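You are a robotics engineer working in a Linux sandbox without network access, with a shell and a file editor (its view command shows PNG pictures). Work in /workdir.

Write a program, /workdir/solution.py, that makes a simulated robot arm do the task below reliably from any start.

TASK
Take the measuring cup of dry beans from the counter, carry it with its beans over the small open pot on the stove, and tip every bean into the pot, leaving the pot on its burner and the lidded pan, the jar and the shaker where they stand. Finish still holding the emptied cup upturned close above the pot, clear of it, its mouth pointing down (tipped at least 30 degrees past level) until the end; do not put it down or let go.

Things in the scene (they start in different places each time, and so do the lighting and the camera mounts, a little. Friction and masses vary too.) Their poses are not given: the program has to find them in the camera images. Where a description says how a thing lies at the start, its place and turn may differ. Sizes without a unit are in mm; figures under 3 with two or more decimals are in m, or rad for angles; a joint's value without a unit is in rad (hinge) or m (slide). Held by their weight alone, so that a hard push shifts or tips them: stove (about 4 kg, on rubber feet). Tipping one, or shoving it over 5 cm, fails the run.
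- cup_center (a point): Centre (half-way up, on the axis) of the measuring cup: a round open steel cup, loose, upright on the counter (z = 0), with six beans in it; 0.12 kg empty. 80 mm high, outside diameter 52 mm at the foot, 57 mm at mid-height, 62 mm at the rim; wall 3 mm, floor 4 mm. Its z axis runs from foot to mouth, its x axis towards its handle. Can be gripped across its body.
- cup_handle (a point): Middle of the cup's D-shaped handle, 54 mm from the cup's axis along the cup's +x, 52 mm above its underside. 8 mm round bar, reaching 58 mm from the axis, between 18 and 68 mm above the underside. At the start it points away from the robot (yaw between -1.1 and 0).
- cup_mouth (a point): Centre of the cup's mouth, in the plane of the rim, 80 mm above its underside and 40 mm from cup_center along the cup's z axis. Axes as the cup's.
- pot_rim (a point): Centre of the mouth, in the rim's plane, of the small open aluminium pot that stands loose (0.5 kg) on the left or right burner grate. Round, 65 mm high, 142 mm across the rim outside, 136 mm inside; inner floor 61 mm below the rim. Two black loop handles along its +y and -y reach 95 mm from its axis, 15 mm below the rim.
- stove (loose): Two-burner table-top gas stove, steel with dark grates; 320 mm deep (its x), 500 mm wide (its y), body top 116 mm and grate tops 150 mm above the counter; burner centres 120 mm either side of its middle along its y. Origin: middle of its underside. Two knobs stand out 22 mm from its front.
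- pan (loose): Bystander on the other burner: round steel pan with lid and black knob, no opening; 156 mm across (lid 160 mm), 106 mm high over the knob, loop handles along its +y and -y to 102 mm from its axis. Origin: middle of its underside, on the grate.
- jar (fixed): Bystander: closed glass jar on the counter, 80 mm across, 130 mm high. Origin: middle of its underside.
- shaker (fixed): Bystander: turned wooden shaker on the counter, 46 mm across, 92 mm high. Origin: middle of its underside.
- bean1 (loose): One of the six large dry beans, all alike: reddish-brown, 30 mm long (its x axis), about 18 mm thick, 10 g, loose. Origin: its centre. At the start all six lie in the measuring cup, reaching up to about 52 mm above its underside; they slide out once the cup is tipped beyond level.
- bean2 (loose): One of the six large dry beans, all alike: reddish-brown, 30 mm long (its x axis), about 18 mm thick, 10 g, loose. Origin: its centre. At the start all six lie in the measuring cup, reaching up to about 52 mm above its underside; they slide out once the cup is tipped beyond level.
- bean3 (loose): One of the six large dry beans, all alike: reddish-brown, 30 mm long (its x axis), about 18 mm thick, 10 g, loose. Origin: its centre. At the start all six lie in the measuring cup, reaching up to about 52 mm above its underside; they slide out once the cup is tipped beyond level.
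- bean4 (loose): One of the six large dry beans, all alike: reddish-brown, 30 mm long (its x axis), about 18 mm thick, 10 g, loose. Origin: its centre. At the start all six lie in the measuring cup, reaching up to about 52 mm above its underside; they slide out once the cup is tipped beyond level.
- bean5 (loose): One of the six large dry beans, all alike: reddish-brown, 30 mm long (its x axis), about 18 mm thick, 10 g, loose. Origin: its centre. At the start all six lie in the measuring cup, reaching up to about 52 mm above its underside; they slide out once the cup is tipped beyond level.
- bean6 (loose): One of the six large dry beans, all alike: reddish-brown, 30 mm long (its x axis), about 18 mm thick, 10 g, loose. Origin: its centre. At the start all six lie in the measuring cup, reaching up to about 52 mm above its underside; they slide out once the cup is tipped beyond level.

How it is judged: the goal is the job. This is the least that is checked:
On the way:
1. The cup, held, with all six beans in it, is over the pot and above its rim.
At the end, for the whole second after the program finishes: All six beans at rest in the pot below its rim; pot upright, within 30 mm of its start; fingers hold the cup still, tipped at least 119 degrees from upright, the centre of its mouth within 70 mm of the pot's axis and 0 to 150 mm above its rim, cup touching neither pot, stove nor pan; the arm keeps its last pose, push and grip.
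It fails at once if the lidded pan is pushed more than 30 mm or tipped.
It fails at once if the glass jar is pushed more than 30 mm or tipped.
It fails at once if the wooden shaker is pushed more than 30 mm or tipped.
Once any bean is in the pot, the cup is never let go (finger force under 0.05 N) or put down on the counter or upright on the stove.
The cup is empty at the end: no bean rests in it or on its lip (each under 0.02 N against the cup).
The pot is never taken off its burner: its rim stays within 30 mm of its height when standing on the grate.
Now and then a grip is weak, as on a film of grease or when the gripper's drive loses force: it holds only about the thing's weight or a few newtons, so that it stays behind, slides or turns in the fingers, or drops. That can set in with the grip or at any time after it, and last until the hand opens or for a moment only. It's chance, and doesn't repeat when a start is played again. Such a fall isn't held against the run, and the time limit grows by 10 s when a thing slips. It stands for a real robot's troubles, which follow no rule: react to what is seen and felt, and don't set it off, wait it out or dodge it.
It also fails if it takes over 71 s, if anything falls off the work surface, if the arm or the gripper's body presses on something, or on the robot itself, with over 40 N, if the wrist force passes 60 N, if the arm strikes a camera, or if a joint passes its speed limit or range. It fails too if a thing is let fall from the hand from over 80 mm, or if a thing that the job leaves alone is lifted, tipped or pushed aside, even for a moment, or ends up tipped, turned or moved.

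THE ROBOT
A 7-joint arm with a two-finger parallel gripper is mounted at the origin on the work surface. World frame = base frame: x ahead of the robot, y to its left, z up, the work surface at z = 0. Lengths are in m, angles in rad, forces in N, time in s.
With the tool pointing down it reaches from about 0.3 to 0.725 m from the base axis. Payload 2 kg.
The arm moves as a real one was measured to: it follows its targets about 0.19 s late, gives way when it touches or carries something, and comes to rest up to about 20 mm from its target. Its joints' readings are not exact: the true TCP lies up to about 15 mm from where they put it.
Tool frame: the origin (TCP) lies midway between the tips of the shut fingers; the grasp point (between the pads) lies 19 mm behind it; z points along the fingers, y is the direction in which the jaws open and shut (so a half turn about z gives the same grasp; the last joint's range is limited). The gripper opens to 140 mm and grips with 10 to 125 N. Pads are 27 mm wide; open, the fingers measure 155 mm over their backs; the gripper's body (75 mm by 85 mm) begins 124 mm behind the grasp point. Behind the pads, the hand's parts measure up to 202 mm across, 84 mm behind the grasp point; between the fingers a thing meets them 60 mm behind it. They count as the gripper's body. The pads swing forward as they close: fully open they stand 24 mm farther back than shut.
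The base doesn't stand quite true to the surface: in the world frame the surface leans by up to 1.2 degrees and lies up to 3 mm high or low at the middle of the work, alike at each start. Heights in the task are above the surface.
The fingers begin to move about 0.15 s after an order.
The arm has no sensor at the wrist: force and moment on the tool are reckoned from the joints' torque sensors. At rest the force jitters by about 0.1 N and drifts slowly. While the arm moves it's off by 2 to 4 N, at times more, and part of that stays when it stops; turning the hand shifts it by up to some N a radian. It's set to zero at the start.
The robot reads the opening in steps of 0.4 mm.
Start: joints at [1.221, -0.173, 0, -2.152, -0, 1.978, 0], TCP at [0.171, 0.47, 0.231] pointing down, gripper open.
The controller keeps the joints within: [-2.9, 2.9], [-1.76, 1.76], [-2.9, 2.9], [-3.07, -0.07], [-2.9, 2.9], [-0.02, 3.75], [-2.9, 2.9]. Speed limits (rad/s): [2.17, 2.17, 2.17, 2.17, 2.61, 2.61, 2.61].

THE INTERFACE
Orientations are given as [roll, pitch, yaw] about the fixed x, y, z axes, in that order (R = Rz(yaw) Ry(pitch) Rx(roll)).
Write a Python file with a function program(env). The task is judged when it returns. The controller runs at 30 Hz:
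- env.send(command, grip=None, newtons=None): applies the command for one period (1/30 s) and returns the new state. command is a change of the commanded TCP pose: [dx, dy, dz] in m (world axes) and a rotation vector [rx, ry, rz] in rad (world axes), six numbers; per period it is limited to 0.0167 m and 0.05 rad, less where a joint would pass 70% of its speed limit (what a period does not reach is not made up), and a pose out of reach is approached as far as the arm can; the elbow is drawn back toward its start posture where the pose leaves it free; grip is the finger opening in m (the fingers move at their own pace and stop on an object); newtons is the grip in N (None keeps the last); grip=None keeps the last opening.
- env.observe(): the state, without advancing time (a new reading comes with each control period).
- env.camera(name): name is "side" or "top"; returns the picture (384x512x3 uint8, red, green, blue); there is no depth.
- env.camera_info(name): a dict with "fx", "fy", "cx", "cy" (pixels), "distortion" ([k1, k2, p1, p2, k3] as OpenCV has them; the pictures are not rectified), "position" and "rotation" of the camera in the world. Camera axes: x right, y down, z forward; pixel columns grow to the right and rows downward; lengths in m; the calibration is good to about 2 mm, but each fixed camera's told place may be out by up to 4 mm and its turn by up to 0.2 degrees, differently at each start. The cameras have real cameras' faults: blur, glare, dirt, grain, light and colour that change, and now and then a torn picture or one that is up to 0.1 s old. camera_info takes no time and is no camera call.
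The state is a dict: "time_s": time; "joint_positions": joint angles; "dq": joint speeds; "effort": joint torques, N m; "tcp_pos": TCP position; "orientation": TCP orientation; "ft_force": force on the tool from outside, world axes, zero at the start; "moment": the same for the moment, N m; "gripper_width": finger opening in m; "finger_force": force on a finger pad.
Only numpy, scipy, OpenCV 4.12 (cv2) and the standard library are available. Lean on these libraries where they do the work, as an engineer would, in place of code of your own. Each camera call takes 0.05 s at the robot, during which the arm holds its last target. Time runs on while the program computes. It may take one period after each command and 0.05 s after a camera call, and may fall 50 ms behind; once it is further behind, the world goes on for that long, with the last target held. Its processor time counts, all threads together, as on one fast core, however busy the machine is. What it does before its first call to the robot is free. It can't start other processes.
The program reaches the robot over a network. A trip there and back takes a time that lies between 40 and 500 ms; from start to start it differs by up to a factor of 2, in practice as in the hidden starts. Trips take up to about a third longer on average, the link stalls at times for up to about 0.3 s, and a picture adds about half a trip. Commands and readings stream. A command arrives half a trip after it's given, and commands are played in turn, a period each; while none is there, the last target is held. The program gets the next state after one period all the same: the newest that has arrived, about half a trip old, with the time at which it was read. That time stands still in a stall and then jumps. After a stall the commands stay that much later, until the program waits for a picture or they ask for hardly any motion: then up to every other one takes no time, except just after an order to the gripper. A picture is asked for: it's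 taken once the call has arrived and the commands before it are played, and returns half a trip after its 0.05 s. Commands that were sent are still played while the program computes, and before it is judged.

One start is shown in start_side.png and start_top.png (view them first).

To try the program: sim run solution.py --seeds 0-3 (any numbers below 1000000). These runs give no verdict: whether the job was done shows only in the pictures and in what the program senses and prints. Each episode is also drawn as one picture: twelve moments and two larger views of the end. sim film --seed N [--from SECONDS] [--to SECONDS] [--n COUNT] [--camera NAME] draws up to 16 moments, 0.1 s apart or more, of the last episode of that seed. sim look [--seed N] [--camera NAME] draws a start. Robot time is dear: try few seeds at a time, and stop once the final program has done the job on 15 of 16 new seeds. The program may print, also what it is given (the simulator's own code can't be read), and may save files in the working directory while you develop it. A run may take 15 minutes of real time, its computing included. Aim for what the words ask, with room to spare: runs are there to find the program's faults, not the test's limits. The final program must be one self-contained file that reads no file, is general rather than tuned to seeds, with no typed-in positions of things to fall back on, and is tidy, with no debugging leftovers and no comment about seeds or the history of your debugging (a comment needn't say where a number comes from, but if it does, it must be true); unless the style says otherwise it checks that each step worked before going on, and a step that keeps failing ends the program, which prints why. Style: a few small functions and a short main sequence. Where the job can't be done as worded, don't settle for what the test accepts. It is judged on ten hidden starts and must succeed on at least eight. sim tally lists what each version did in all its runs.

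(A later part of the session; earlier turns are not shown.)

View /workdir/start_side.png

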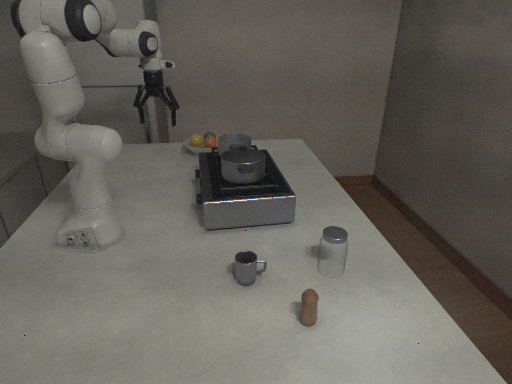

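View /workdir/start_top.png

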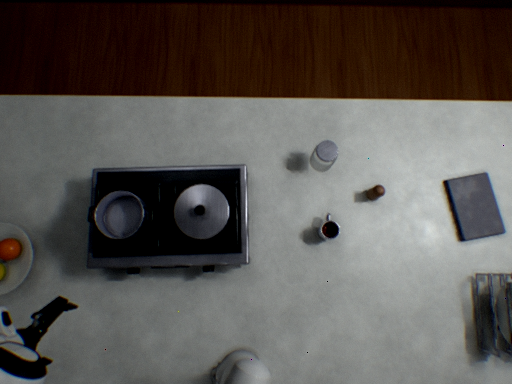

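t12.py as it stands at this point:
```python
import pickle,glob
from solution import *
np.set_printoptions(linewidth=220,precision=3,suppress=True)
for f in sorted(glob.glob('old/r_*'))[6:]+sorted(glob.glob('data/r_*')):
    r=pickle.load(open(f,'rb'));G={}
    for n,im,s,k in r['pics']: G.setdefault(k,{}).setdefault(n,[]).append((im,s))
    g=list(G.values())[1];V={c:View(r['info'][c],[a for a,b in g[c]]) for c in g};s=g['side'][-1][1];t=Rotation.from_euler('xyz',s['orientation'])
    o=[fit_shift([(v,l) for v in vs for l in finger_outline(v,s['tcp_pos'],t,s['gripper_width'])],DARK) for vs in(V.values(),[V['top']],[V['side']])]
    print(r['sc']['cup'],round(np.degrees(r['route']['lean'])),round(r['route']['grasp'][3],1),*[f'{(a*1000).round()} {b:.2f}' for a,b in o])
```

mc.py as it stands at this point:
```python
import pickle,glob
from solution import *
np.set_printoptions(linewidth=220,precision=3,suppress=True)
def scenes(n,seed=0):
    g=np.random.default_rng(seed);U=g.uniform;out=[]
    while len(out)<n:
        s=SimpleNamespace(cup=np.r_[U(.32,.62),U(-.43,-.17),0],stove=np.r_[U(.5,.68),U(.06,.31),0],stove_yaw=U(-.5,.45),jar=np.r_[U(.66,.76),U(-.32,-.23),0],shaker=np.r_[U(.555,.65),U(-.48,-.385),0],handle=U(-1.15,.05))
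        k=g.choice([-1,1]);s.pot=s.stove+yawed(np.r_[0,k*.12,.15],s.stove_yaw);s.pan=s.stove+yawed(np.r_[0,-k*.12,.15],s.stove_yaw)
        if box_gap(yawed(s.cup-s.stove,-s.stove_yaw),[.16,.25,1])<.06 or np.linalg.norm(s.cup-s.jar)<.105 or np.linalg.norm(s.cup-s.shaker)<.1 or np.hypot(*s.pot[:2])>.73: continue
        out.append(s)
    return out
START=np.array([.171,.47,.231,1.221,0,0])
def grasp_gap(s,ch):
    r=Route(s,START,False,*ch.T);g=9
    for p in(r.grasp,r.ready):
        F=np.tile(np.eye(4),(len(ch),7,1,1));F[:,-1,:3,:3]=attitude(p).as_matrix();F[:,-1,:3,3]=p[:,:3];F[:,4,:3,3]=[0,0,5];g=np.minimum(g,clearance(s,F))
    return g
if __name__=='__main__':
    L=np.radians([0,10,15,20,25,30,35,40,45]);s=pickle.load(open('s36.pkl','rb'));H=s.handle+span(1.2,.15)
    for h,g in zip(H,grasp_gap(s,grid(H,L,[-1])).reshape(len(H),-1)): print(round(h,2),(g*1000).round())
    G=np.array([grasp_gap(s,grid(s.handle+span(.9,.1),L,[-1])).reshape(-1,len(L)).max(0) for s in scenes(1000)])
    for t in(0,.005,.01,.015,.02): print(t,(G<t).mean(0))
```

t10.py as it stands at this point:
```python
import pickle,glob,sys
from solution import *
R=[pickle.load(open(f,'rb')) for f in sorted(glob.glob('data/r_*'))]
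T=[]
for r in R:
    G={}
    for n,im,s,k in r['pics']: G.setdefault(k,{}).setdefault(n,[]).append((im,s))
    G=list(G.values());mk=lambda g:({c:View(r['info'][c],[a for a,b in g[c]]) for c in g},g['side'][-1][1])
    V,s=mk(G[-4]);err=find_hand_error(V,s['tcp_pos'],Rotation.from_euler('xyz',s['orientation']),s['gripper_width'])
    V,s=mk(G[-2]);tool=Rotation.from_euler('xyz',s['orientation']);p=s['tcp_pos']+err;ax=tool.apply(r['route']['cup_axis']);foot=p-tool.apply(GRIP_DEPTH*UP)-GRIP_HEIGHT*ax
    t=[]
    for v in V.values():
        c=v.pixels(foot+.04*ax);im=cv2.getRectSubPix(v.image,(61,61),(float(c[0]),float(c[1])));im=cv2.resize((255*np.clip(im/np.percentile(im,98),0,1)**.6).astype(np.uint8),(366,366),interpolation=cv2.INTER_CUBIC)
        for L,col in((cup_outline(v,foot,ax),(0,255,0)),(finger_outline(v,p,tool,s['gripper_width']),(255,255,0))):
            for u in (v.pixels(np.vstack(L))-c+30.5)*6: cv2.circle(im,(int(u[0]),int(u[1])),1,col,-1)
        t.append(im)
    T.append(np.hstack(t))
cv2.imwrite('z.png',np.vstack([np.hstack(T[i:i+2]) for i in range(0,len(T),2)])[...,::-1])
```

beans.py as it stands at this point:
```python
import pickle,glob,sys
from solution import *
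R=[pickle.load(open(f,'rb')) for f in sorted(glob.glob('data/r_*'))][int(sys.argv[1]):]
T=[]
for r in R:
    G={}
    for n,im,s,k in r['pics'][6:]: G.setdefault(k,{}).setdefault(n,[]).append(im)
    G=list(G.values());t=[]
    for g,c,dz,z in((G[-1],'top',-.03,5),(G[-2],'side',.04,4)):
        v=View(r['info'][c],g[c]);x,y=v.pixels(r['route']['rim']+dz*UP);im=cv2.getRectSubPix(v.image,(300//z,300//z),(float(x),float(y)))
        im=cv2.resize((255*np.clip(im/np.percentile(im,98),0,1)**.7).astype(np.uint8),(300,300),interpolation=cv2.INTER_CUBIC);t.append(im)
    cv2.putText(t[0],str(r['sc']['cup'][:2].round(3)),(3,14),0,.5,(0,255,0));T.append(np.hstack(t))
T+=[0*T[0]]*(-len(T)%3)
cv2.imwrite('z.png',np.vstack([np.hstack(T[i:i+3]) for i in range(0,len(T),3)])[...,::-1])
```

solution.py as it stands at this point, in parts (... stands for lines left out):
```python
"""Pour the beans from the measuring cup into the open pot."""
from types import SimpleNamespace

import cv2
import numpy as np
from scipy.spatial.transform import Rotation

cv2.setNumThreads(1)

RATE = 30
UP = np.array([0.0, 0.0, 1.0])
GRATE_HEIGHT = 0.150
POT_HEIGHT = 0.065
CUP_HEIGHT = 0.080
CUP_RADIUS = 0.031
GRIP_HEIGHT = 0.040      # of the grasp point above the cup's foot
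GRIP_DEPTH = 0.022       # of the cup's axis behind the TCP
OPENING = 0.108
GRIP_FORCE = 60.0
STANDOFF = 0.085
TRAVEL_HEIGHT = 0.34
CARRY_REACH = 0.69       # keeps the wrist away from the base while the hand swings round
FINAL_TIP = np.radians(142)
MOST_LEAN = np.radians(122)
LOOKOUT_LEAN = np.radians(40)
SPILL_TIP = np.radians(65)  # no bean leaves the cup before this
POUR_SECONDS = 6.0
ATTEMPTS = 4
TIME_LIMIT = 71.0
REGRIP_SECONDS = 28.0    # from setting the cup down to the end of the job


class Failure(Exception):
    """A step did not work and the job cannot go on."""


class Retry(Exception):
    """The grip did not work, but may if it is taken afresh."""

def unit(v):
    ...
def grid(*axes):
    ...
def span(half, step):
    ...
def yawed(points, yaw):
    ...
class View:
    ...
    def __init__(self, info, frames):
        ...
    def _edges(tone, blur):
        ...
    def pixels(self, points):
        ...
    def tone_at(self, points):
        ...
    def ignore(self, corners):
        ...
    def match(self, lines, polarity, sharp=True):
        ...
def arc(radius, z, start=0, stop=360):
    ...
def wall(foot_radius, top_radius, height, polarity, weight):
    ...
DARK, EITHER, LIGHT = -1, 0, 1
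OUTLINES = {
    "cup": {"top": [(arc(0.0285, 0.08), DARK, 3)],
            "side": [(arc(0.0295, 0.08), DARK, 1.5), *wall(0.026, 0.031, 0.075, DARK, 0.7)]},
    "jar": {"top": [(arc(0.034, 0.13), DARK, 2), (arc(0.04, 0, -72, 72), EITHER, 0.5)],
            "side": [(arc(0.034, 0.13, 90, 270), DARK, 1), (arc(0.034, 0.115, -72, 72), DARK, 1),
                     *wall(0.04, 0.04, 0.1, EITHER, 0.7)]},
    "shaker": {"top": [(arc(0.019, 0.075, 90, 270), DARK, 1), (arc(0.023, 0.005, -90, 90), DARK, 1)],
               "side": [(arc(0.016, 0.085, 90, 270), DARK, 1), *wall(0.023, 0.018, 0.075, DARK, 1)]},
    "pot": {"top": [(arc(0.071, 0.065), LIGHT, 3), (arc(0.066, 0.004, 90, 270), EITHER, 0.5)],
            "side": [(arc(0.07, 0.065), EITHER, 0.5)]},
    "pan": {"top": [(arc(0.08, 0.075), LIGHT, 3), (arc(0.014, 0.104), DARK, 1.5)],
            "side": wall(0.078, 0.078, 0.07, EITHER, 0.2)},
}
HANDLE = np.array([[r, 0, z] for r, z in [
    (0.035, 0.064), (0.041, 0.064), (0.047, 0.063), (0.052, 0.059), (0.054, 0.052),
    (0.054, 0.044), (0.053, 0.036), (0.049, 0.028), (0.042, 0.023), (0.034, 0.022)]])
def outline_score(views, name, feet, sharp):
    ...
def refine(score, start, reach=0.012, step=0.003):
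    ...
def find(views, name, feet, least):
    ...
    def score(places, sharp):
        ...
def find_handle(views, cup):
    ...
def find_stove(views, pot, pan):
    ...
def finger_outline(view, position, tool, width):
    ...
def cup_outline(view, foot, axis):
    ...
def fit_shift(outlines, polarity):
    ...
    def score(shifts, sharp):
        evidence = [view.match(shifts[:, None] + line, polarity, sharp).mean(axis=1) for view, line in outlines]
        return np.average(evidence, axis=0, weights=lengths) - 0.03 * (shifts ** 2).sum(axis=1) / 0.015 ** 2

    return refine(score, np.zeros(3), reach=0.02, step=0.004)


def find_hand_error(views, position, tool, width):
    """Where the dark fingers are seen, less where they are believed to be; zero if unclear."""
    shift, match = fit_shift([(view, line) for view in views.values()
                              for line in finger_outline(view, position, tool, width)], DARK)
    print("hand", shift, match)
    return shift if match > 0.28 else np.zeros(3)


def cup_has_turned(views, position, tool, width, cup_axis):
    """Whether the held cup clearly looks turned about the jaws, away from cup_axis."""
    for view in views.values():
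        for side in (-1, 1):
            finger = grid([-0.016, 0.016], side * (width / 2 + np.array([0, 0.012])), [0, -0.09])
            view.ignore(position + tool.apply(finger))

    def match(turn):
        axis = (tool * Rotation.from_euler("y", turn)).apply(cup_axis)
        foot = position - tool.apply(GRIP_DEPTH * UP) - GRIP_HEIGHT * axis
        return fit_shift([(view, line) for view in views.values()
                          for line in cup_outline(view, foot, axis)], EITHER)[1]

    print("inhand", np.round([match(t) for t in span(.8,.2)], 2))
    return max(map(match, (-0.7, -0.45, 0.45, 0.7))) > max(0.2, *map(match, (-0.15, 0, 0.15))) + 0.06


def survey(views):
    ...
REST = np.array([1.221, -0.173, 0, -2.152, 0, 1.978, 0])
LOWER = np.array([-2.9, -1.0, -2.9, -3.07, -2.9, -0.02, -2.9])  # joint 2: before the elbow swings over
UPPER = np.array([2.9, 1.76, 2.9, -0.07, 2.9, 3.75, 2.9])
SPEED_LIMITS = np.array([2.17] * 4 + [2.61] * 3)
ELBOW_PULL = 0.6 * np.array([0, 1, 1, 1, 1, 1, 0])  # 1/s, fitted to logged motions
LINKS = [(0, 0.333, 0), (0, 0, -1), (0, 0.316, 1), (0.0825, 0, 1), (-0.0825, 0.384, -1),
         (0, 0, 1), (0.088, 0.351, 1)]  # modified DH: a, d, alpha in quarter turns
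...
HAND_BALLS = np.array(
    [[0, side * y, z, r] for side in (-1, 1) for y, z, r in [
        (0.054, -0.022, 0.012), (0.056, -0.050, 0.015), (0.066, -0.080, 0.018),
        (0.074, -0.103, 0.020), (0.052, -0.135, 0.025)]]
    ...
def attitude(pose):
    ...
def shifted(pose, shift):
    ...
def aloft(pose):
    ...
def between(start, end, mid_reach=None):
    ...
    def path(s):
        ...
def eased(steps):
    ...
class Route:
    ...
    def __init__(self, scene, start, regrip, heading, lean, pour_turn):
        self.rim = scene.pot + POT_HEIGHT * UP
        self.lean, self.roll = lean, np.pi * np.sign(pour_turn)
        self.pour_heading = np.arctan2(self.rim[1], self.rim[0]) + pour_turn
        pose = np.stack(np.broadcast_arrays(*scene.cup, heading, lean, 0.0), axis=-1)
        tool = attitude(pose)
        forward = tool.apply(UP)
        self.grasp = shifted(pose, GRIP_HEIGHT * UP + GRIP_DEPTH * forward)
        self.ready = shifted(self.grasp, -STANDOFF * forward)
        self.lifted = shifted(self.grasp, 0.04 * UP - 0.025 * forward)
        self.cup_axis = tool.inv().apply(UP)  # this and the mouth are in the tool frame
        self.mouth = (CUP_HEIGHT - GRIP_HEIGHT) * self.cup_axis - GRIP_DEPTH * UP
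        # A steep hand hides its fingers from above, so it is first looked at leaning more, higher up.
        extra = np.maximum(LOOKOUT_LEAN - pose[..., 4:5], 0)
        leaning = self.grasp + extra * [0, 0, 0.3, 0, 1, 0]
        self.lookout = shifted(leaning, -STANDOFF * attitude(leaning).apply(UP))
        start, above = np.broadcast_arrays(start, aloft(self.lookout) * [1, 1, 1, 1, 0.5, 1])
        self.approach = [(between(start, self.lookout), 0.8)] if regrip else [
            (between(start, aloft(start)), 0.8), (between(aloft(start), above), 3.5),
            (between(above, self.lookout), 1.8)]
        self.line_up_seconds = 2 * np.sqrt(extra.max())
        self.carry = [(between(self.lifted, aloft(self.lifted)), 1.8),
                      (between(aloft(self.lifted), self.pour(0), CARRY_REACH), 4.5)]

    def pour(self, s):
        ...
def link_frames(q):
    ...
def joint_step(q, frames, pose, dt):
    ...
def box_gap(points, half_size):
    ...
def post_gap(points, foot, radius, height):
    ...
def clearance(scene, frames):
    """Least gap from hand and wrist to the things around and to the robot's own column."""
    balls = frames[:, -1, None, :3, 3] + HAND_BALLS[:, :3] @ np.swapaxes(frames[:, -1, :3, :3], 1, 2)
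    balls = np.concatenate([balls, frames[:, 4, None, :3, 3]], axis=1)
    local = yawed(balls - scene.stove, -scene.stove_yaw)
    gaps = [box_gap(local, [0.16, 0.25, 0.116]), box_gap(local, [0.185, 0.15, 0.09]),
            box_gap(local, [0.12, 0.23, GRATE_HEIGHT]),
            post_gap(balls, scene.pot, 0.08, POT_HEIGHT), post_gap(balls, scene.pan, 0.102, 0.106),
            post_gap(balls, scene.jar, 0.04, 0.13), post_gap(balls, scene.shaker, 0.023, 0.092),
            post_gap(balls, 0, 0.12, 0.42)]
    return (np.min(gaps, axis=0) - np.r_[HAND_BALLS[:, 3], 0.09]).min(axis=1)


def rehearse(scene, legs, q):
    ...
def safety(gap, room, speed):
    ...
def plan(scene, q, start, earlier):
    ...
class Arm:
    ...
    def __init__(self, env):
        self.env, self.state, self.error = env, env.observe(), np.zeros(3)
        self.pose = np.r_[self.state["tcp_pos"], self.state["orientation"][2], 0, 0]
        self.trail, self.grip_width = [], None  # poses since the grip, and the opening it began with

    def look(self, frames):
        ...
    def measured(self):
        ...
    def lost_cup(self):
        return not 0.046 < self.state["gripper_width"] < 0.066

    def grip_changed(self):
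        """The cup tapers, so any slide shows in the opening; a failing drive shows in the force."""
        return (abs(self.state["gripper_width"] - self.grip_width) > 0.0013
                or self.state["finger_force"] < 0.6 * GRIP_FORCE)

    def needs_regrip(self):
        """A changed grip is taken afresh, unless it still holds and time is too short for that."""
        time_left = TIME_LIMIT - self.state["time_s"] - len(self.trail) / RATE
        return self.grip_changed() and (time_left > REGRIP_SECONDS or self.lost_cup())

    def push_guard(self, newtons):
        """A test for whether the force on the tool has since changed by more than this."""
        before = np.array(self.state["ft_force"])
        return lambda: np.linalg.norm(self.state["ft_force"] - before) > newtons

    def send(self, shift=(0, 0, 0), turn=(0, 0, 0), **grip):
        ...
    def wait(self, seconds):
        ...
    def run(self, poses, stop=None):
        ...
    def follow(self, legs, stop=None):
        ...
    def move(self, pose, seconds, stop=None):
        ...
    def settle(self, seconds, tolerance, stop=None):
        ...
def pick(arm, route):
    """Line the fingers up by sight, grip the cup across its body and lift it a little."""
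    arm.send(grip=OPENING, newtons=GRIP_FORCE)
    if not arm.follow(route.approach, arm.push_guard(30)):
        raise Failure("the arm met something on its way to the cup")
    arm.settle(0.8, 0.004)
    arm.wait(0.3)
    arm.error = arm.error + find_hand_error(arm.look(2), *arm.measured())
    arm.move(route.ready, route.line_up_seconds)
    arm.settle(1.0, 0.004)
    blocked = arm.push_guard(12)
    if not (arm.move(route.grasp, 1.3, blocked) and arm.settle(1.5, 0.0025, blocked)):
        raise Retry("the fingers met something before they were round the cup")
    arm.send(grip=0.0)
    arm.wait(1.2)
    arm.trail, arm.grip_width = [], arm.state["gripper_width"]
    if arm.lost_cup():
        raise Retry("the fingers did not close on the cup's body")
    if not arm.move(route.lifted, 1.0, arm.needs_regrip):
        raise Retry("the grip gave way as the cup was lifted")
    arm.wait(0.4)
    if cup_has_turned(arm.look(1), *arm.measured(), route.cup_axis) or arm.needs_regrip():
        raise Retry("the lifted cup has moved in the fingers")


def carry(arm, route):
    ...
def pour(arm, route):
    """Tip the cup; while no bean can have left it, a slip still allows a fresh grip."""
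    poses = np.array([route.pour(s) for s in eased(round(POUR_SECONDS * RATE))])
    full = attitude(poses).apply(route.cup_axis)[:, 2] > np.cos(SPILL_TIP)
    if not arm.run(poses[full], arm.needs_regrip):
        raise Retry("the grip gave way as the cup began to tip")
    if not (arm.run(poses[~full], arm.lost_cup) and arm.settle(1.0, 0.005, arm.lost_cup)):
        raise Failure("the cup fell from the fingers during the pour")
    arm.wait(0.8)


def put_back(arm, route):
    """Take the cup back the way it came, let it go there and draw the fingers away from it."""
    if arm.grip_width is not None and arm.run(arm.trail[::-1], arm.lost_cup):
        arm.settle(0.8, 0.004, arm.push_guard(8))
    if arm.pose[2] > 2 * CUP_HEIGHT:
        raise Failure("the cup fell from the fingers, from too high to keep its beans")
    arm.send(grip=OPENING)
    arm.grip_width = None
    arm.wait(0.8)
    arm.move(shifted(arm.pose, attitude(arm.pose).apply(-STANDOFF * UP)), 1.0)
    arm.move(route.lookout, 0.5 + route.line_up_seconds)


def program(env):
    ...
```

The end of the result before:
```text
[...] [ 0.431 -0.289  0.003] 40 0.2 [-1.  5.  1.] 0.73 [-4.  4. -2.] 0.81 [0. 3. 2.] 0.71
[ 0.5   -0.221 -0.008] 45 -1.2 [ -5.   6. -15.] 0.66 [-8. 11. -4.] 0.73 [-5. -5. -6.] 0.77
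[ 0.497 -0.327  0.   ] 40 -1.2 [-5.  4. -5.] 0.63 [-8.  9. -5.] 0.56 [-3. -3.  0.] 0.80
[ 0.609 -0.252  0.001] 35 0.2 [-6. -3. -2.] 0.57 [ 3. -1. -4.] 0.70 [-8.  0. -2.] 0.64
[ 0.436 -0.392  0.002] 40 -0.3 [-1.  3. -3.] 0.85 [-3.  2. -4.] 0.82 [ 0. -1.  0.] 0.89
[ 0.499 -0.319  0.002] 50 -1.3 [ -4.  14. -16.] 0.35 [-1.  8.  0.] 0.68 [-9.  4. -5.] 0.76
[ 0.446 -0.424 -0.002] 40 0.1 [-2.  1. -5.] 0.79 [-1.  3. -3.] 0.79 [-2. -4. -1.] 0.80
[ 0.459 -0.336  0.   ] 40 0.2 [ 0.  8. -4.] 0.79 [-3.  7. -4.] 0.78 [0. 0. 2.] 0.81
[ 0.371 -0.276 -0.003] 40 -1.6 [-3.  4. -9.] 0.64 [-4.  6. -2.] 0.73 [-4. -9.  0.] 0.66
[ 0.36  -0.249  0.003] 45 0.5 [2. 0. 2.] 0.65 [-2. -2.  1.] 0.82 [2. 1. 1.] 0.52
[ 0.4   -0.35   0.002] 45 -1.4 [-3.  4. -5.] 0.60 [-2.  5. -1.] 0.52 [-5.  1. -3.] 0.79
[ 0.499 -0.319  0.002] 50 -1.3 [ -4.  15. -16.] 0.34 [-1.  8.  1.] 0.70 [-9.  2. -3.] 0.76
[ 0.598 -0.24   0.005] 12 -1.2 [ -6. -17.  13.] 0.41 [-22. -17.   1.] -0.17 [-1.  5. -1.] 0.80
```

```bash
cd /workdir; python3 - <<'E'
s=open('solution.py').read()
def cut(a,b,new):
    global s
    i=s.index(a);j=s.index(b,i) if b else len(s);s=s[:i]+new+s[j:]
cut("def find_hand_error","def cup_has_turned",'''def find_hand_error(views, position, tool, width):
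    """Where the dark fingers are seen, less where they are believed to be.

    Each camera that sees them tells the shift across its line of sight; the rest is taken as nil.
    """
    weight, total = 0.05 * np.eye(3), np.zeros(3)
    for view in views.values():
        shift, match = fit_shift([(view, line) for line in finger_outline(view, position, tool, width)], DARK)
        print("hand", shift, match)
        if match > 0.35:
            sight = unit(view.eye - position)
            across = np.eye(3) - np.outer(sight, sight)
            weight, total = weight + across, total + across @ shift
    return np.linalg.solve(weight, total)


''')
open('solution.py','w').write(s)
E
sed -i "s/^    print(r\['sc'\]\['cup'\].*/    print(r['sc']['cup'],(o[0][0]*1000).round(),(find_hand_error(V,s['tcp_pos'],t,s['gripper_width'])*1000).round())/" t12.py; python3 t12.py | grep -v ^hand
cat > t13.py <<'E'
from mc import *
s=pickle.load(open('s36.pkl','rb'))
ch=grid(s.handle+span(.6,.2),np.radians([12,20]),np.radians([-50]));r=Route(s,START,False,*ch.T);q=np.tile(REST,(len(ch),1))
print(ch.T[:2].round(1))
for leg in r.approach+[(between(r.lookout,r.ready),2.),(between(r.ready,r.grasp),3.),(between(r.grasp,r.lifted),3.)]:
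    q,g,_,_=rehearse(s,[leg],q);print((g*1000).round())
print(link_frames(q)[:,4,:3,3])
E
python3 t13.py
```

```text
[ 0.488 -0.333 -0.002] [-2.  2. -7.] [-2.  4. -8.]
[ 0.565 -0.186  0.004] [-5.  2.  0.] [-5.  2. -1.]
[ 0.436 -0.338  0.002] [-4.  2. -1.] [-4.  2. -2.]
[ 0.54  -0.181  0.   ] [ -2.  10. -10.] [-1.  7. -8.]
[ 0.548 -0.314  0.001] [-4.  5. -3.] [-5.  5. -5.]
[ 0.4   -0.374  0.001] [-1.  4.  0.] [-2.  4. -1.]
[ 0.427 -0.411 -0.004] [-3.  7. -8.] [-3.  8. -9.]
[ 0.466 -0.227  0.001] [-5.  2. -2.] [-4.  3. -2.]
[ 0.462 -0.307 -0.001] [-2.  3. -7.] [-0.  5. -7.]
[ 0.366 -0.39  -0.001] [ 1. -2. -2.] [-0. -2. -2.]
[ 0.449 -0.248  0.002] [-5.  0.  0.] [-3.  2. -2.]
[ 0.417 -0.253  0.001] [ -7.   2. -11.] [ -6.   1. -10.]
[ 0.431 -0.289  0.003] [-1.  5.  1.] [-2.  4.  1.]
[ 0.5   -0.221 -0.008] [ -5.   6. -15.] [ -5.   9. -14.]
[ 0.497 -0.327  0.   ] [-5.  4. -5.] [-4.  7. -8.]
[ 0.609 -0.252  0.001] [-6. -3. -2.] [-3.  0. -2.]
[ 0.436 -0.392  0.002] [-1.  3. -3.] [-1.  2. -3.]
[ 0.499 -0.319  0.002] [ -4.  14. -16.] [-4.  7. -6.]
[ 0.446 -0.424 -0.002] [-2.  1. -5.] [-1.  2. -6.]
[ 0.459 -0.336  0.   ] [ 0.  8. -4.] [-1.  7. -3.]
[ 0.371 -0.276 -0.003] [-3.  4. -9.] [-4.  4. -9.]
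[ 0.36  -0.249  0.003] [2. 0. 2.] [ 0. -1.  3.]
[ 0.4   -0.35   0.002] [-3.  4. -5.] [-3.  4. -5.]
[ 0.499 -0.319  0.002] [ -4.  15. -16.] [-4.  6. -6.]
[ 0.598 -0.24   0.005] [ -6. -17.  13.] [-2.  1.  1.]
[[-1.4 -1.4 -1.2 -1.2 -1.  -1.  -0.8 -0.8 -0.6 -0.6 -0.4 -0.4 -0.2 -0.2]
 [ 0.2  0.3  0.2  0.3  0.2  0.3  0.2  0.3  0.2  0.3  0.2  0.3  0.2  0.3]]
[252. 252. 252. 252. 252. 252. 252. 252. 252. 252. 252. 252. 252. 252.]
[89. 89. 89. 89. 89. 89. 89. 89. 90. 90. 90. 91. 90. 91.]
[34.  7. 41. 15. 54. 14. 49. 14. 37. 12. 33.  5. 35.  8.]
[14.  6. 22.  8. 31.  3. 31.  3. 33.  9. 26.  6. 25.  8.]
[  1. -10.  14.  -2.  11.  -7.   9. -11.   9. -15.  10. -18.  13. -16.]
[  1. -10.  15.  -2.  12.  -7.  10. -11.  10. -14.  10. -18.  14. -15.]
[[ 0.499 -0.155  0.425]
 [ 0.49  -0.126  0.414]
 [ 0.485 -0.158  0.422]
 [ 0.467 -0.133  0.408]
 [ 0.473 -0.162  0.419]
 [ 0.446 -0.142  0.402]
 [ 0.463 -0.167  0.416]
 [ 0.429 -0.151  0.395]
 [ 0.455 -0.173  0.414]
 [ 0.416 -0.158  0.39 ]
 [ 0.45  -0.179  0.413]
 [ 0.409 -0.163  0.388]
 [ 0.449 -0.187  0.414]
 [ 0.41  -0.17   0.39 ]]
```

```bash
cd /workdir; cat >> t13.py <<'E'
print(grasp_gap(s,ch))
q,g,_,_=rehearse(s,[(between(r.lifted,r.grasp),3.)],q);F=link_frames(q);print(F[:,-1,:3,3]-r.grasp[:,:3],clearance(s,F))
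print(F[6,-1],attitude(r.grasp[6]).as_matrix())
E
python3 t13.py | tail -28
```

```text
 [ 0.429 -0.151  0.395]
 [ 0.455 -0.173  0.414]
 [ 0.416 -0.158  0.39 ]
 [ 0.45  -0.179  0.413]
 [ 0.409 -0.163  0.388]
 [ 0.449 -0.187  0.414]
 [ 0.41  -0.17   0.39 ]]
[ 0.001 -0.01   0.015  0.005  0.028  0.014  0.036  0.015  0.032  0.021  0.022  0.016  0.016  0.008]
[[-0.  0.  0.]
 [-0.  0.  0.]
 [-0.  0.  0.]
 [-0. -0.  0.]
 [-0.  0.  0.]
 [ 0. -0.  0.]
 [-0.  0.  0.]
 [ 0. -0.  0.]
 [-0.  0.  0.]
 [ 0. -0.  0.]
 [-0.  0.  0.]
 [ 0.  0.  0.]
 [-0.  0.  0.]
 [ 0.  0.  0.]] [ 0.001 -0.01   0.015 -0.003  0.012 -0.008  0.01  -0.012  0.009 -0.016  0.011 -0.017  0.014 -0.013]
[[ 0.681 -0.717  0.145  0.601]
 [-0.702 -0.697 -0.149 -0.243]
 [ 0.208  0.    -0.978  0.023]
 [ 0.     0.     0.     1.   ]] [[ 0.681 -0.717  0.145]
 [-0.702 -0.697 -0.149]
 [ 0.208  0.    -0.978]]
```

```bash
cd /workdir; python3 - <<'E'
s=open('solution.py').read()
s=s.replace('''post_gap(balls, scene.pan, 0.102, 0.106),
            post_gap(balls, scene.jar, 0.04, 0.13), post_gap(balls, scene.shaker, 0.023, 0.092),
            post_gap(balls, 0, 0.12, 0.42)]''','''post_gap(balls, scene.pan, 0.102, 0.08),
            post_gap(balls, scene.pan, 0.04, 0.106), post_gap(balls, scene.jar, 0.04, 0.13),
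            post_gap(balls, scene.shaker, 0.023, 0.092), post_gap(balls, 0, 0.12, 0.42)]''')
open('solution.py','w').write(s)
E
cat > inj_b.py <<'E'

_send=Log.send;ST={'n':0}
def send(s,c,**k):
    arm=G.get('arm');st=_send(s,c,**k)
    if arm and arm.grip_width and ST['n']==0 and len(arm.trail)==270: ST['n']=1;st=dict(st,finger_force=3.)
    return st
Log.send=send
E
mv data/r_* old; cat solution.py exp_tail.py > exp.py; cat exp.py inj_b.py > expb.py; (sim run expb.py --seeds 31; sim run exp.py --seeds 36) ; python3 t10.py >/dev/null; cp z.png z2.png; python3 beans.py 0
```

View /workdir/z2.png

View /workdir/z.png

```text
seed 31: ran (68.41 s, 1.79 s of it while the program computed)
  peaks (forces smoothed over 0.04 s; joint_speed as a share of its limit): {'wrist_N': 3.16, 'joint_speed': 0.47}
  printed:
    plan [ -1.3   -0.7   50.   -50.    48.63   0.38   0.5   33.83]
    cup [ 0.499 -0.319  0.002] pot [0.576 0.289 0.155] h -0.6
    hand [ 0.     0.006 -0.004] 0.693723378721873
    hand [-0.011 -0.005  0.002] 0.7494224715232849
    inhand [0.16 0.17 0.24 0.29 0.3  0.28 0.24 0.24 0.27]
    Gripping afresh: the grip gave way as the cup began to tip.
    plan [ -1.2   -0.52  50.   -50.    48.52   0.34   0.31  33.84]
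    cup [ 0.501 -0.32   0.   ] pot [0.576 0.289 0.155] h -0.68
    hand [0.006 0.001 0.   ] 0.7244253397623698
    hand [-0.005 -0.002  0.002] 0.7985376864433289
    inhand [0.18 0.27 0.29 0.32 0.28 0.22 0.27 0.28 0.21]
    Done: the cup is held upturned over the pot.
    t 63.7167 miss [ 0.005  0.003 -0.001] tip 143.36896393929865
    [(14.2, 57.5, 50), (14.2, 57.2, 60), (36.4, 61.1, 0), (45.5, 62.8, 0), (45.6, 56.8, 60)]
seed 31 drawn, picture: /workdir/pics/film_49_31.png
1 run
seed 36: ran (38.21 s, 1.0 s of it while the program computed)
  peaks (forces smoothed over 0.04 s; joint_speed as a share of its limit): {'wrist_N': 3.88, 'joint_speed': 0.37}
  printed:
    plan [ -0.8    0.    12.   -50.    33.77   0.55   0.37  23.54]
    cup [ 0.598 -0.24   0.005] pot [0.551 0.178 0.156] h -0.8
    hand [-0.003  0.005  0.002] 0.619445409711202
    hand [ 0.018 -0.004  0.011] 0.19511738160451253
    inhand [0.21 0.26 0.24 0.19 0.19 0.23 0.14 0.07 0.11]
    Done: the cup is held upturned over the pot.
    t 33.2 miss [0.002 0.004 0.003] tip 135.25791288616333
    [(15.4, 61.4, 35), (15.4, 60.7, 60), (30.7, 60.7, 65), (30.9, 60.4, 65), (31.4, 60.4, 70)]
seed 36 drawn, picture: /workdir/pics/film_50_36.png
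1 run
```

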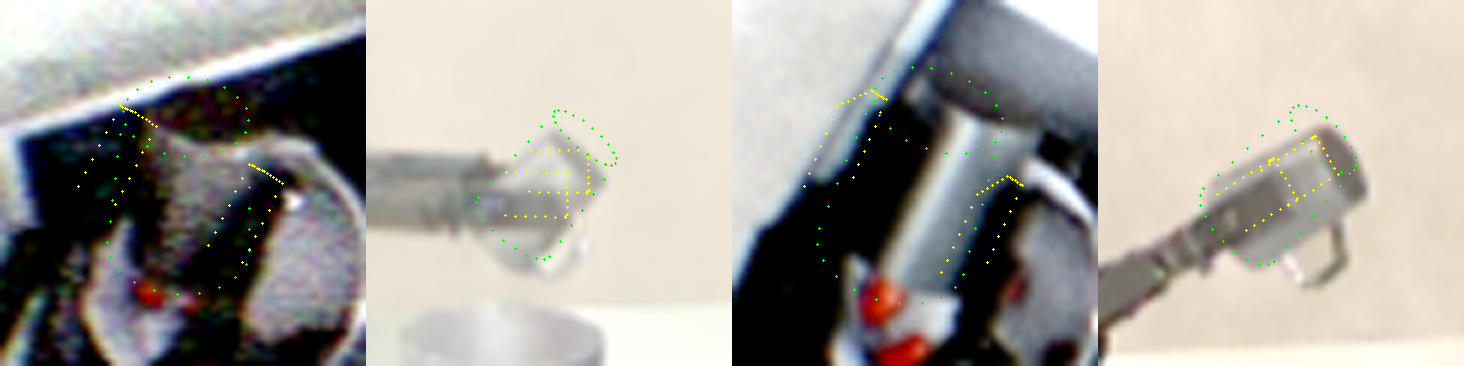

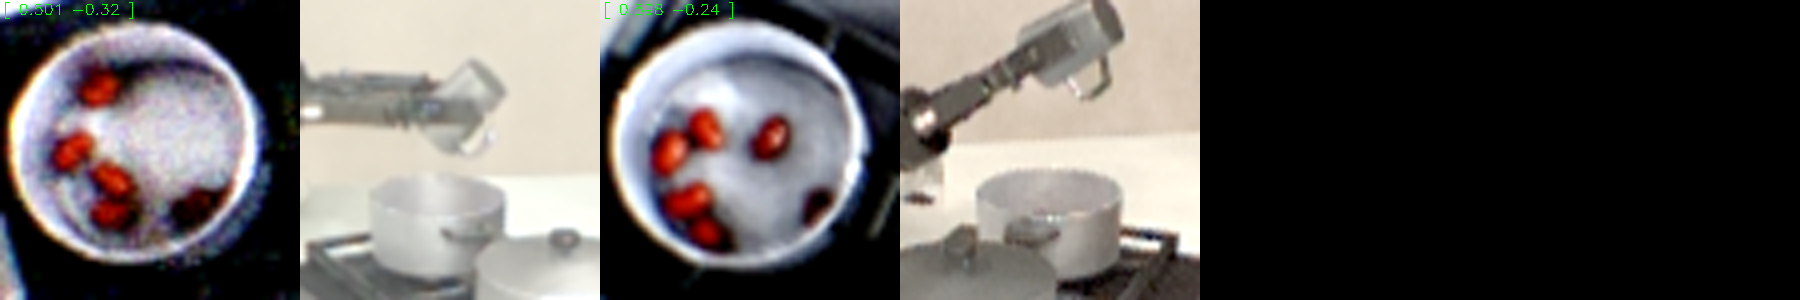

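```bash
cd /workdir; python3 - <<'E'
import re
s=open('solution.py').read()
def rep(a,b,n=1):
    global s
    assert a in s,a
    s=s.replace(a,b,n)
def cut(a,b,new):
    global s
    i=s.index(a);j=s.index(b,i) if b else len(s);s=s[:i]+new+s[j:]
s=re.sub(r'\n *print\("(plan|hand|inhand)".*','',s)
cut('"""Pour the beans','from types','''"""Pour the beans from the measuring cup into the open pot.

The things are found by matching their outlines in both cameras. A leaning grasp across the cup's
body is chosen by rehearsing the whole motion on a model of the arm. Over the pot the hand rolls
half a turn and swings level, which upturns the cup. A grip that gives way is taken afresh.
"""
''')
cut("GRIP_HEIGHT =","class Failure",'''GRIP_HEIGHT = 0.040            # of the grasp point above the cup's foot
GRIP_DEPTH = 0.022             # of the grasp point behind the TCP
OPENING = 0.108
STANDOFF = 0.085
TRAVEL_HEIGHT = 0.34
CARRY_REACH = 0.69             # keeps the wrist away from the base while the hand swings round
LOOKOUT_LEAN = np.radians(40)  # at less lean the wrist may hide the fingers from the top camera
MOST_LEAN = np.radians(126)
SPILL_TIP = np.radians(65)     # no bean leaves the cup before this
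FINAL_TIP = np.radians(142)
LEAST_TIP = np.radians(130)
POUR_SECONDS = 6.0
REGRIP_SECONDS = 30.0          # from setting the cup down to the end of the job
TIME_LIMIT = 71.0
ATTEMPTS = 4


''')
rep('''        self.cup_axis = tool''','''        # A steep hand bears on the rim, far from the cup's centre of mass, and must grip harder.
        self.force = np.interp(np.degrees(lean), [12, 35], [110, 60])
        self.cup_axis = tool''')
rep("newtons=GRIP_FORCE","newtons=route.force")
rep('''        self.trail, self.grip_width = [], None  # poses since the grip, and the opening it began with
''','''        self.trail = []  # poses since the cup was gripped
        self.grip_width = self.grip_force = None
''')
rep("0.6 * GRIP_FORCE","0.6 * self.grip_force")
rep('''arm.trail, arm.grip_width = [], arm.state["gripper_width"]''','''arm.trail, arm.grip_width, arm.grip_force = [], arm.state["gripper_width"], route.force''')
cut("    def needs_regrip","    def push_guard",'''    def has_time_to_regrip(self):
        return self.state["time_s"] + len(self.trail) / RATE + REGRIP_SECONDS < TIME_LIMIT

    def needs_regrip(self):
        return self.lost_cup() or self.grip_changed() and self.has_time_to_regrip()

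''')
rep('''    if cup_has_turned(arm.look(1), *arm.measured(), route.cup_axis) or arm.needs_regrip():''','''    turned = cup_has_turned(arm.look(1), *arm.measured(), route.cup_axis)
    if turned and arm.has_time_to_regrip() or arm.needs_regrip():''')
cut("    if not (arm.run(poses[~full]","def put_back",'''    if arm.run(poses[~full], arm.lost_cup) and arm.settle(1.0, 0.005, arm.lost_cup):
        arm.wait(1.5)
    if arm.lost_cup():
        raise Failure("the cup fell from the fingers during the pour")
    tip = np.arccos(arm.measured()[1].apply(route.cup_axis)[2])
    if tip < LEAST_TIP:
        raise Failure(f"the hand tips the cup by only {np.degrees(tip):.0f} degrees")
    if arm.grip_changed():
        print("The cup has shifted in the fingers and may be tipped less than meant.")


''')
open('solution.py','w').write(s)
E
awk 'length>110' solution.py; sed -n '/^# -* planning/,$p' solution.py
```

```text
        evidence = [view.match(shifts[:, None] + line, polarity, sharp).mean(axis=1) for view, line in outlines]
        lip = tool.apply(self.mouth) + CUP_RADIUS * (axis * rise - UP) / np.sqrt(np.maximum(1 - rise ** 2, 0.5))
        goal = np.interp(rise, [-0.7, -0.2, 0, 0.3, 1], [0.05, 0.05, 0.057, 0.074, 0.16]) * UP - 0.018 * axis * [1, 1, 0]
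# ---------------------------------------------------------------- planning
# A pose is [x, y, z, heading, lean, roll]: the TCP, with the fingers leaning from straight down
# towards heading and then rolled about themselves. Poses may come in batches.

REST = np.array([1.221, -0.173, 0, -2.152, 0, 1.978, 0])
LOWER = np.array([-2.9, -1.0, -2.9, -3.07, -2.9, -0.02, -2.9])  # joint 2: before the elbow swings over
UPPER = np.array([2.9, 1.76, 2.9, -0.07, 2.9, 3.75, 2.9])
SPEED_LIMITS = np.array([2.17] * 4 + [2.61] * 3)
ELBOW_PULL = 0.6 * np.array([0, 1, 1, 1, 1, 1, 0])  # 1/s, fitted to logged motions
LINKS = [(0, 0.333, 0), (0, 0, -1), (0, 0.316, 1), (0.0825, 0, 1), (-0.0825, 0.384, -1),
         (0, 0, 1), (0.088, 0.351, 1)]  # modified DH: a, d, alpha in quarter turns
# Balls (x, y, z, radius) that cover the half-open hand, in the tool frame.
HAND_BALLS = np.array(
    [[0, side * y, z, r] for side in (-1, 1) for y, z, r in [
        (0.054, -0.022, 0.012), (0.056, -0.050, 0.015), (0.066, -0.080, 0.018),
        (0.074, -0.103, 0.020), (0.052, -0.135, 0.025)]]
    + [[0, 0, z, r] for z, r in [(-0.17, 0.05), (-0.22, 0.05), (-0.28, 0.06), (-0.36, 0.06)]]
    + [[0.05, 0.05, -0.265, 0.03]])


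def attitude(pose):
    return Rotation.from_euler("ZYZ", pose[..., 3:] * [1, -1, 1] + [0, np.pi, np.pi])


def shifted(pose, shift):
    return np.concatenate([pose[..., :3] + shift, pose[..., 3:]], axis=-1)


def aloft(pose):
    return shifted(pose, (TRAVEL_HEIGHT - pose[..., 2:3]) * UP)


def between(start, end, mid_reach=None):
    """Path s -> pose that arcs round the base, if asked passing it at a given distance."""
    a, b = (np.log(p[..., 0] + 1j * p[..., 1]) for p in (start, end))
    bulge = np.log(mid_reach) - (a + b).real / 2 if mid_reach else 0

    def path(s):
        pose, place = start + s * (end - start), np.exp(a + s * (b - a) + bulge * np.sin(np.pi * s))
        pose[..., 0], pose[..., 1] = place.real, place.imag
        return pose

    return path


def eased(steps):
    return (1 - np.cos(np.linspace(0, np.pi, steps + 1)[1:])) / 2


class Route:
    """Key poses of the job for one choice of grasp and heading of the pour."""

    def __init__(self, scene, start, regrip, heading, lean, pour_turn):
        self.rim = scene.pot + POT_HEIGHT * UP
        self.lean, self.roll = lean, np.pi * np.sign(pour_turn)
        self.pour_heading = np.arctan2(self.rim[1], self.rim[0]) + pour_turn
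        pose = np.stack(np.broadcast_arrays(*scene.cup, heading, lean, 0.0), axis=-1)
        tool = attitude(pose)
        forward = tool.apply(UP)
        self.grasp = shifted(pose, GRIP_HEIGHT * UP + GRIP_DEPTH * forward)
        self.ready = shifted(self.grasp, -STANDOFF * forward)
        self.lifted = shifted(self.grasp, 0.04 * UP - 0.025 * forward)
        # A steep hand bears on the rim, far from the cup's centre of mass, and must grip harder.
        self.force = np.interp(np.degrees(lean), [12, 35], [110, 60])
        self.cup_axis = tool.inv().apply(UP)  # this and the mouth are in the tool frame
        self.mouth = (CUP_HEIGHT - GRIP_HEIGHT) * self.cup_axis - GRIP_DEPTH * UP
        # A steep hand hides its fingers from above, so it is first looked at leaning more, higher up.
        extra = np.maximum(LOOKOUT_LEAN - pose[..., 4:5], 0)
        leaning = self.grasp + extra * [0, 0, 0.3, 0, 1, 0]
        self.lookout = shifted(leaning, -STANDOFF * attitude(leaning).apply(UP))
        start, above = np.broadcast_arrays(start, aloft(self.lookout) * [1, 1, 1, 1, 0.5, 1])
        self.approach = [(between(start, self.lookout), 0.8)] if regrip else [
            (between(start, aloft(start)), 0.8), (between(aloft(start), above), 3.5),
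            (between(above, self.lookout), 1.8)]
        self.line_up_seconds = 2 * np.sqrt(extra.max())
        self.carry = [(between(self.lifted, aloft(self.lifted)), 1.8),
                      (between(aloft(self.lifted), self.pour(0), CARRY_REACH), 4.5)]

    def pour(self, s):
        """Roll the hand over and swing it level, keeping the cup's lowest lip above the pot."""
        lean = self.lean + (np.minimum(FINAL_TIP - self.lean, MOST_LEAN) - self.lean) * s ** 2
        roll = self.roll * min(1.0, 1.25 * s)
        pose = np.stack(np.broadcast_arrays(*self.rim, self.pour_heading, lean, roll), axis=-1)
        tool = attitude(pose)
        axis = tool.apply(self.cup_axis)
        rise = axis[..., 2:]
        lip = tool.apply(self.mouth) + CUP_RADIUS * (axis * rise - UP) / np.sqrt(np.maximum(1 - rise ** 2, 0.5))
        goal = np.interp(rise, [-0.7, -0.2, 0, 0.3, 1], [0.05, 0.05, 0.057, 0.074, 0.16]) * UP - 0.018 * axis * [1, 1, 0]
        headroom = 0.1 * np.maximum(pose[..., 4:5] - np.radians(95), 0)  # for a hand that points upwards
        return shifted(pose, goal - lip + headroom * UP)


def link_frames(q):
    frame, frames = np.eye(4), []
    for (a, d, turns), c, s in zip(LINKS, np.cos(q.T), np.sin(q.T)):
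        ca, sa, o = 1 - abs(turns), turns, np.zeros(len(q))
        frame = frame @ np.array([[c, -s, o, o + a], [s * ca, c * ca, o - sa, o - d * sa],
                                  [s * sa, c * sa, o + ca, o + d * ca], [o, o, o, o + 1]]).transpose(2, 0, 1)
        frames.append(frame)
    return np.stack(frames, axis=1)


def joint_step(q, frames, pose, dt):
    """How the controller moves the joints towards a nearby pose."""
    axes, origins = frames[..., :3, 2], frames[..., :3, 3]
    turn = attitude(pose) * Rotation.from_matrix(frames[:, -1, :3, :3]).inv()
    error = np.c_[pose[..., :3] - origins[:, -1], turn.as_rotvec()][..., None]
    Jt = np.concatenate([np.cross(axes, origins[:, -1:] - origins), axes], axis=2)
    J, drift = np.swapaxes(Jt, 1, 2), (dt * ELBOW_PULL * (REST - q))[..., None]
    return (drift + Jt @ np.linalg.solve(J @ Jt + 1e-5 * np.eye(6), error - J @ drift))[..., 0]


def box_gap(points, half_size):
    return np.linalg.norm(np.maximum(abs(points) - half_size, 0), axis=-1)


def post_gap(points, foot, radius, height):
    d = points - foot
    return np.hypot(np.maximum(np.hypot(d[..., 0], d[..., 1]) - radius, 0), np.maximum(d[..., 2] - height, 0))


def clearance(scene, frames):
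    """Least gap from hand and wrist to the things around and to the robot's own column."""
    balls = frames[:, -1, None, :3, 3] + HAND_BALLS[:, :3] @ np.swapaxes(frames[:, -1, :3, :3], 1, 2)
    balls = np.concatenate([balls, frames[:, 4, None, :3, 3]], axis=1)
    local = yawed(balls - scene.stove, -scene.stove_yaw)
    gaps = [box_gap(local, [0.16, 0.25, 0.116]), box_gap(local, [0.185, 0.15, 0.09]),
            box_gap(local, [0.12, 0.23, GRATE_HEIGHT]),
            post_gap(balls, scene.pot, 0.08, POT_HEIGHT), post_gap(balls, scene.pan, 0.102, 0.08),
            post_gap(balls, scene.pan, 0.04, 0.106), post_gap(balls, scene.jar, 0.04, 0.13),
            post_gap(balls, scene.shaker, 0.023, 0.092), post_gap(balls, 0, 0.12, 0.42)]
    return (np.min(gaps, axis=0) - np.r_[HAND_BALLS[:, 3], 0.09]).min(axis=1)


def rehearse(scene, legs, q):
    """Final joints, least gap, least room to a joint's end and top speed along a batch of legs."""
    frames, gap, room, speed, dt = link_frames(q), np.inf, np.inf, 0, 0.2
    for path, seconds in legs:
        for s in eased(round(seconds / dt)):
            step = joint_step(q, frames, path(s), dt)
            q = q + step
            frames = link_frames(q)
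            gap = np.minimum(gap, clearance(scene, frames))
            room = np.minimum(room, np.minimum(q - LOWER, UPPER - q).min(axis=1))
            speed = np.maximum(speed, (abs(step) / dt / SPEED_LIMITS).max(axis=1))
    return q, gap, room, speed


def safety(gap, room, speed):
    """Worth of a rehearsed motion; far below zero if it is out of the question."""
    return (np.interp(gap, [0.004, 0.005, 0.018, 0.035], [-100, -4, 2.5, 5])
            + np.interp(room, [0.03, 0.04, 0.15, 0.35], [-100, -2, 1.5, 3.5])
            + np.interp(speed, [0.5, 0.7, 1.0], [0, -1.6, -10]))


def plan(scene, q, start, earlier):
    """The route whose grasp clears the handle and which keeps best clear of things and limits."""
    regrip = earlier is not None
    if regrip:  # the hand is next to the cup already and may only turn a little
        headings, leans = start[3] + span(0.3, 0.1), [earlier.lean]
    else:
        headings, leans = scene.handle + span(0.9, 0.1), np.radians([12, 20, 28, 35, 40, 45, 50])
    away_from_pan = np.sign(scene.pan[1] - scene.pot[1])
    choices = grid(headings, leans, away_from_pan * np.radians([50, 65]))
    routes = Route(scene, start, regrip, *choices.T)
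    picking = [(between(routes.lookout, routes.ready), 2.0), (between(routes.ready, routes.grasp), 3.0),
               (between(routes.grasp, routes.lifted), 3.0)]
    q, *fetching = rehearse(scene, routes.approach + picking, np.tile(q, (len(choices), 1)))
    q, *pouring = rehearse(scene, routes.carry + [(routes.pour, POUR_SECONDS)], q)
    merit = (safety(*fetching) + 0.6 * safety(*pouring) - 2 * abs(choices[:, 0] - scene.handle) ** 3
             + np.interp(np.degrees(choices[:, 1]), [12, 35, 40, 50], [-2, 1.4, 2.3, 2.7]))
    best = merit.argmax()
    if merit[best] < -30:
        raise Failure("no way to grip the cup and pour that stays clear of everything")
    return Route(scene, start, regrip, *choices[best])


# ---------------------------------------------------------------- motion

class Arm:
    """Streams smooth motions and trims away the arm's standing error."""

    def __init__(self, env):
        self.env, self.state, self.error = env, env.observe(), np.zeros(3)
        self.pose = np.r_[self.state["tcp_pos"], self.state["orientation"][2], 0, 0]
        self.trail = []  # poses since the cup was gripped
        self.grip_width = self.grip_force = None

    def look(self, frames):
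        views = {name: View(self.env.camera_info(name), [self.env.camera(name) for _ in range(frames)])
                 for name in ("top", "side")}
        self.state = self.env.observe()
        return views

    def measured(self):
        """TCP position (corrected by what the cameras saw), orientation and finger opening."""
        return (self.state["tcp_pos"] + self.error,
                Rotation.from_euler("xyz", self.state["orientation"]), self.state["gripper_width"])

    def lost_cup(self):
        return not 0.046 < self.state["gripper_width"] < 0.066

    def grip_changed(self):
        """The cup tapers, so any slide shows in the opening; a failing drive shows in the force."""
        return (abs(self.state["gripper_width"] - self.grip_width) > 0.0013
                or self.state["finger_force"] < 0.6 * self.grip_force)

    def has_time_to_regrip(self):
        return self.state["time_s"] + len(self.trail) / RATE + REGRIP_SECONDS < TIME_LIMIT

    def needs_regrip(self):
        return self.lost_cup() or self.grip_changed() and self.has_time_to_regrip()

    def push_guard(self, newtons):
        """A test for whether the force on the tool has since changed by more than this."""
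        before = np.array(self.state["ft_force"])
        return lambda: np.linalg.norm(self.state["ft_force"] - before) > newtons

    def send(self, shift=(0, 0, 0), turn=(0, 0, 0), **grip):
        self.state = self.env.send(np.r_[shift, turn], **grip)

    def wait(self, seconds):
        for _ in range(round(seconds * RATE)):
            self.send()

    def run(self, poses, stop=None):
        """Command one pose per period; return False if stop() ends that early."""
        for pose in poses:
            self.send((pose - self.pose)[:3], (attitude(pose) * attitude(self.pose).inv()).as_rotvec())
            self.pose = pose
            self.trail.append(pose)
            if stop and stop():
                return False
        return True

    def follow(self, legs, stop=None):
        return self.run((path(s) for path, seconds in legs for s in eased(round(seconds * RATE))), stop)

    def move(self, pose, seconds, stop=None):
        return self.follow([(between(self.pose, pose), seconds)], stop)

    def settle(self, seconds, tolerance, stop=None):
        """Nudge the target until the measured pose is the wanted one; False if stopped early."""
        self.wait(0.3)
        for _ in range(round(seconds * RATE)):
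            if stop and stop():
                return False
            position, tool, _ = self.measured()
            shift, turn = self.pose[:3] - position, (attitude(self.pose) * tool.inv()).as_rotvec()
            if np.linalg.norm(shift) < tolerance and np.linalg.norm(turn) < 10 * tolerance:
                break
            self.send(0.06 * shift, 0.06 * turn)
        if np.linalg.norm(shift) > 0.025:
            raise Failure(f"the arm stays {np.linalg.norm(shift) * 1000:.0f} mm from its goal")
        return True


# ---------------------------------------------------------------- the job

def pick(arm, route):
    """Line the fingers up by sight, grip the cup across its body and lift it a little."""
    arm.send(grip=OPENING, newtons=route.force)
    if not arm.follow(route.approach, arm.push_guard(30)):
        raise Failure("the arm met something on its way to the cup")
    arm.settle(0.8, 0.004)
    arm.wait(0.3)
    arm.error = arm.error + find_hand_error(arm.look(2), *arm.measured())
    arm.move(route.ready, route.line_up_seconds)
    arm.settle(1.0, 0.004)
    blocked = arm.push_guard(12)
    if not (arm.move(route.grasp, 1.3, blocked) and arm.settle(1.5, 0.0025, blocked)):
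        raise Retry("the fingers met something before they were round the cup")
    arm.send(grip=0.0)
    arm.wait(1.2)
    arm.trail, arm.grip_width, arm.grip_force = [], arm.state["gripper_width"], route.force
    if arm.lost_cup():
        raise Retry("the fingers did not close on the cup's body")
    if not arm.move(route.lifted, 1.0, arm.needs_regrip):
        raise Retry("the grip gave way as the cup was lifted")
    arm.wait(0.4)
    turned = cup_has_turned(arm.look(1), *arm.measured(), route.cup_axis)
    if turned and arm.has_time_to_regrip() or arm.needs_regrip():
        raise Retry("the lifted cup has moved in the fingers")


def carry(arm, route):
    if not (arm.follow(route.carry, arm.needs_regrip) and arm.settle(1.2, 0.005, arm.needs_regrip)):
        raise Retry("the grip gave way on the way to the pot")


def pour(arm, route):
    """Tip the cup; while no bean can have left it, a slip still allows a fresh grip."""
    poses = np.array([route.pour(s) for s in eased(round(POUR_SECONDS * RATE))])
    full = attitude(poses).apply(route.cup_axis)[:, 2] > np.cos(SPILL_TIP)
    if not arm.run(poses[full], arm.needs_regrip):
        raise Retry("the grip gave way as the cup began to tip")
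    if arm.run(poses[~full], arm.lost_cup) and arm.settle(1.0, 0.005, arm.lost_cup):
        arm.wait(1.5)
    if arm.lost_cup():
        raise Failure("the cup fell from the fingers during the pour")
    tip = np.arccos(arm.measured()[1].apply(route.cup_axis)[2])
    if tip < LEAST_TIP:
        raise Failure(f"the hand tips the cup by only {np.degrees(tip):.0f} degrees")
    if arm.grip_changed():
        print("The cup has shifted in the fingers and may be tipped less than meant.")


def put_back(arm, route):
    """Take the cup back the way it came, let it go there and draw the fingers away from it."""
    if arm.grip_width is not None and arm.run(arm.trail[::-1], arm.lost_cup):
        arm.settle(0.8, 0.004, arm.push_guard(8))
    if arm.pose[2] > 2 * CUP_HEIGHT:
        raise Failure("the cup fell from the fingers, from too high to keep its beans")
    arm.send(grip=OPENING)
    arm.grip_width = None
    arm.wait(0.8)
    arm.move(shifted(arm.pose, attitude(arm.pose).apply(-STANDOFF * UP)), 1.0)
    arm.move(route.lookout, 0.5 + route.line_up_seconds)


def program(env):
    arm = Arm(env)
    try:
        scene, route = survey(arm.look(3)), None
        for _ in range(ATTEMPTS):
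            route = plan(scene, arm.state["joint_positions"], arm.pose, route)
            try:
                pick(arm, route)
                carry(arm, route)
                pour(arm, route)
                print("Done: the cup is held upturned over the pot.")
                return
            except Retry as reason:
                print(f"Gripping afresh: {reason}.")
                put_back(arm, route)
                views = arm.look(2)
                scene.cup = find(views, "cup", scene.cup + grid(*[span(0.06, 0.004)] * 2, [0]), 0.35)
                scene.handle = find_handle(views, scene.cup)
        raise Failure(f"no sound grip in {ATTEMPTS} tries")
    except Failure as reason:
        print(f"Stopped: {reason}.")
```

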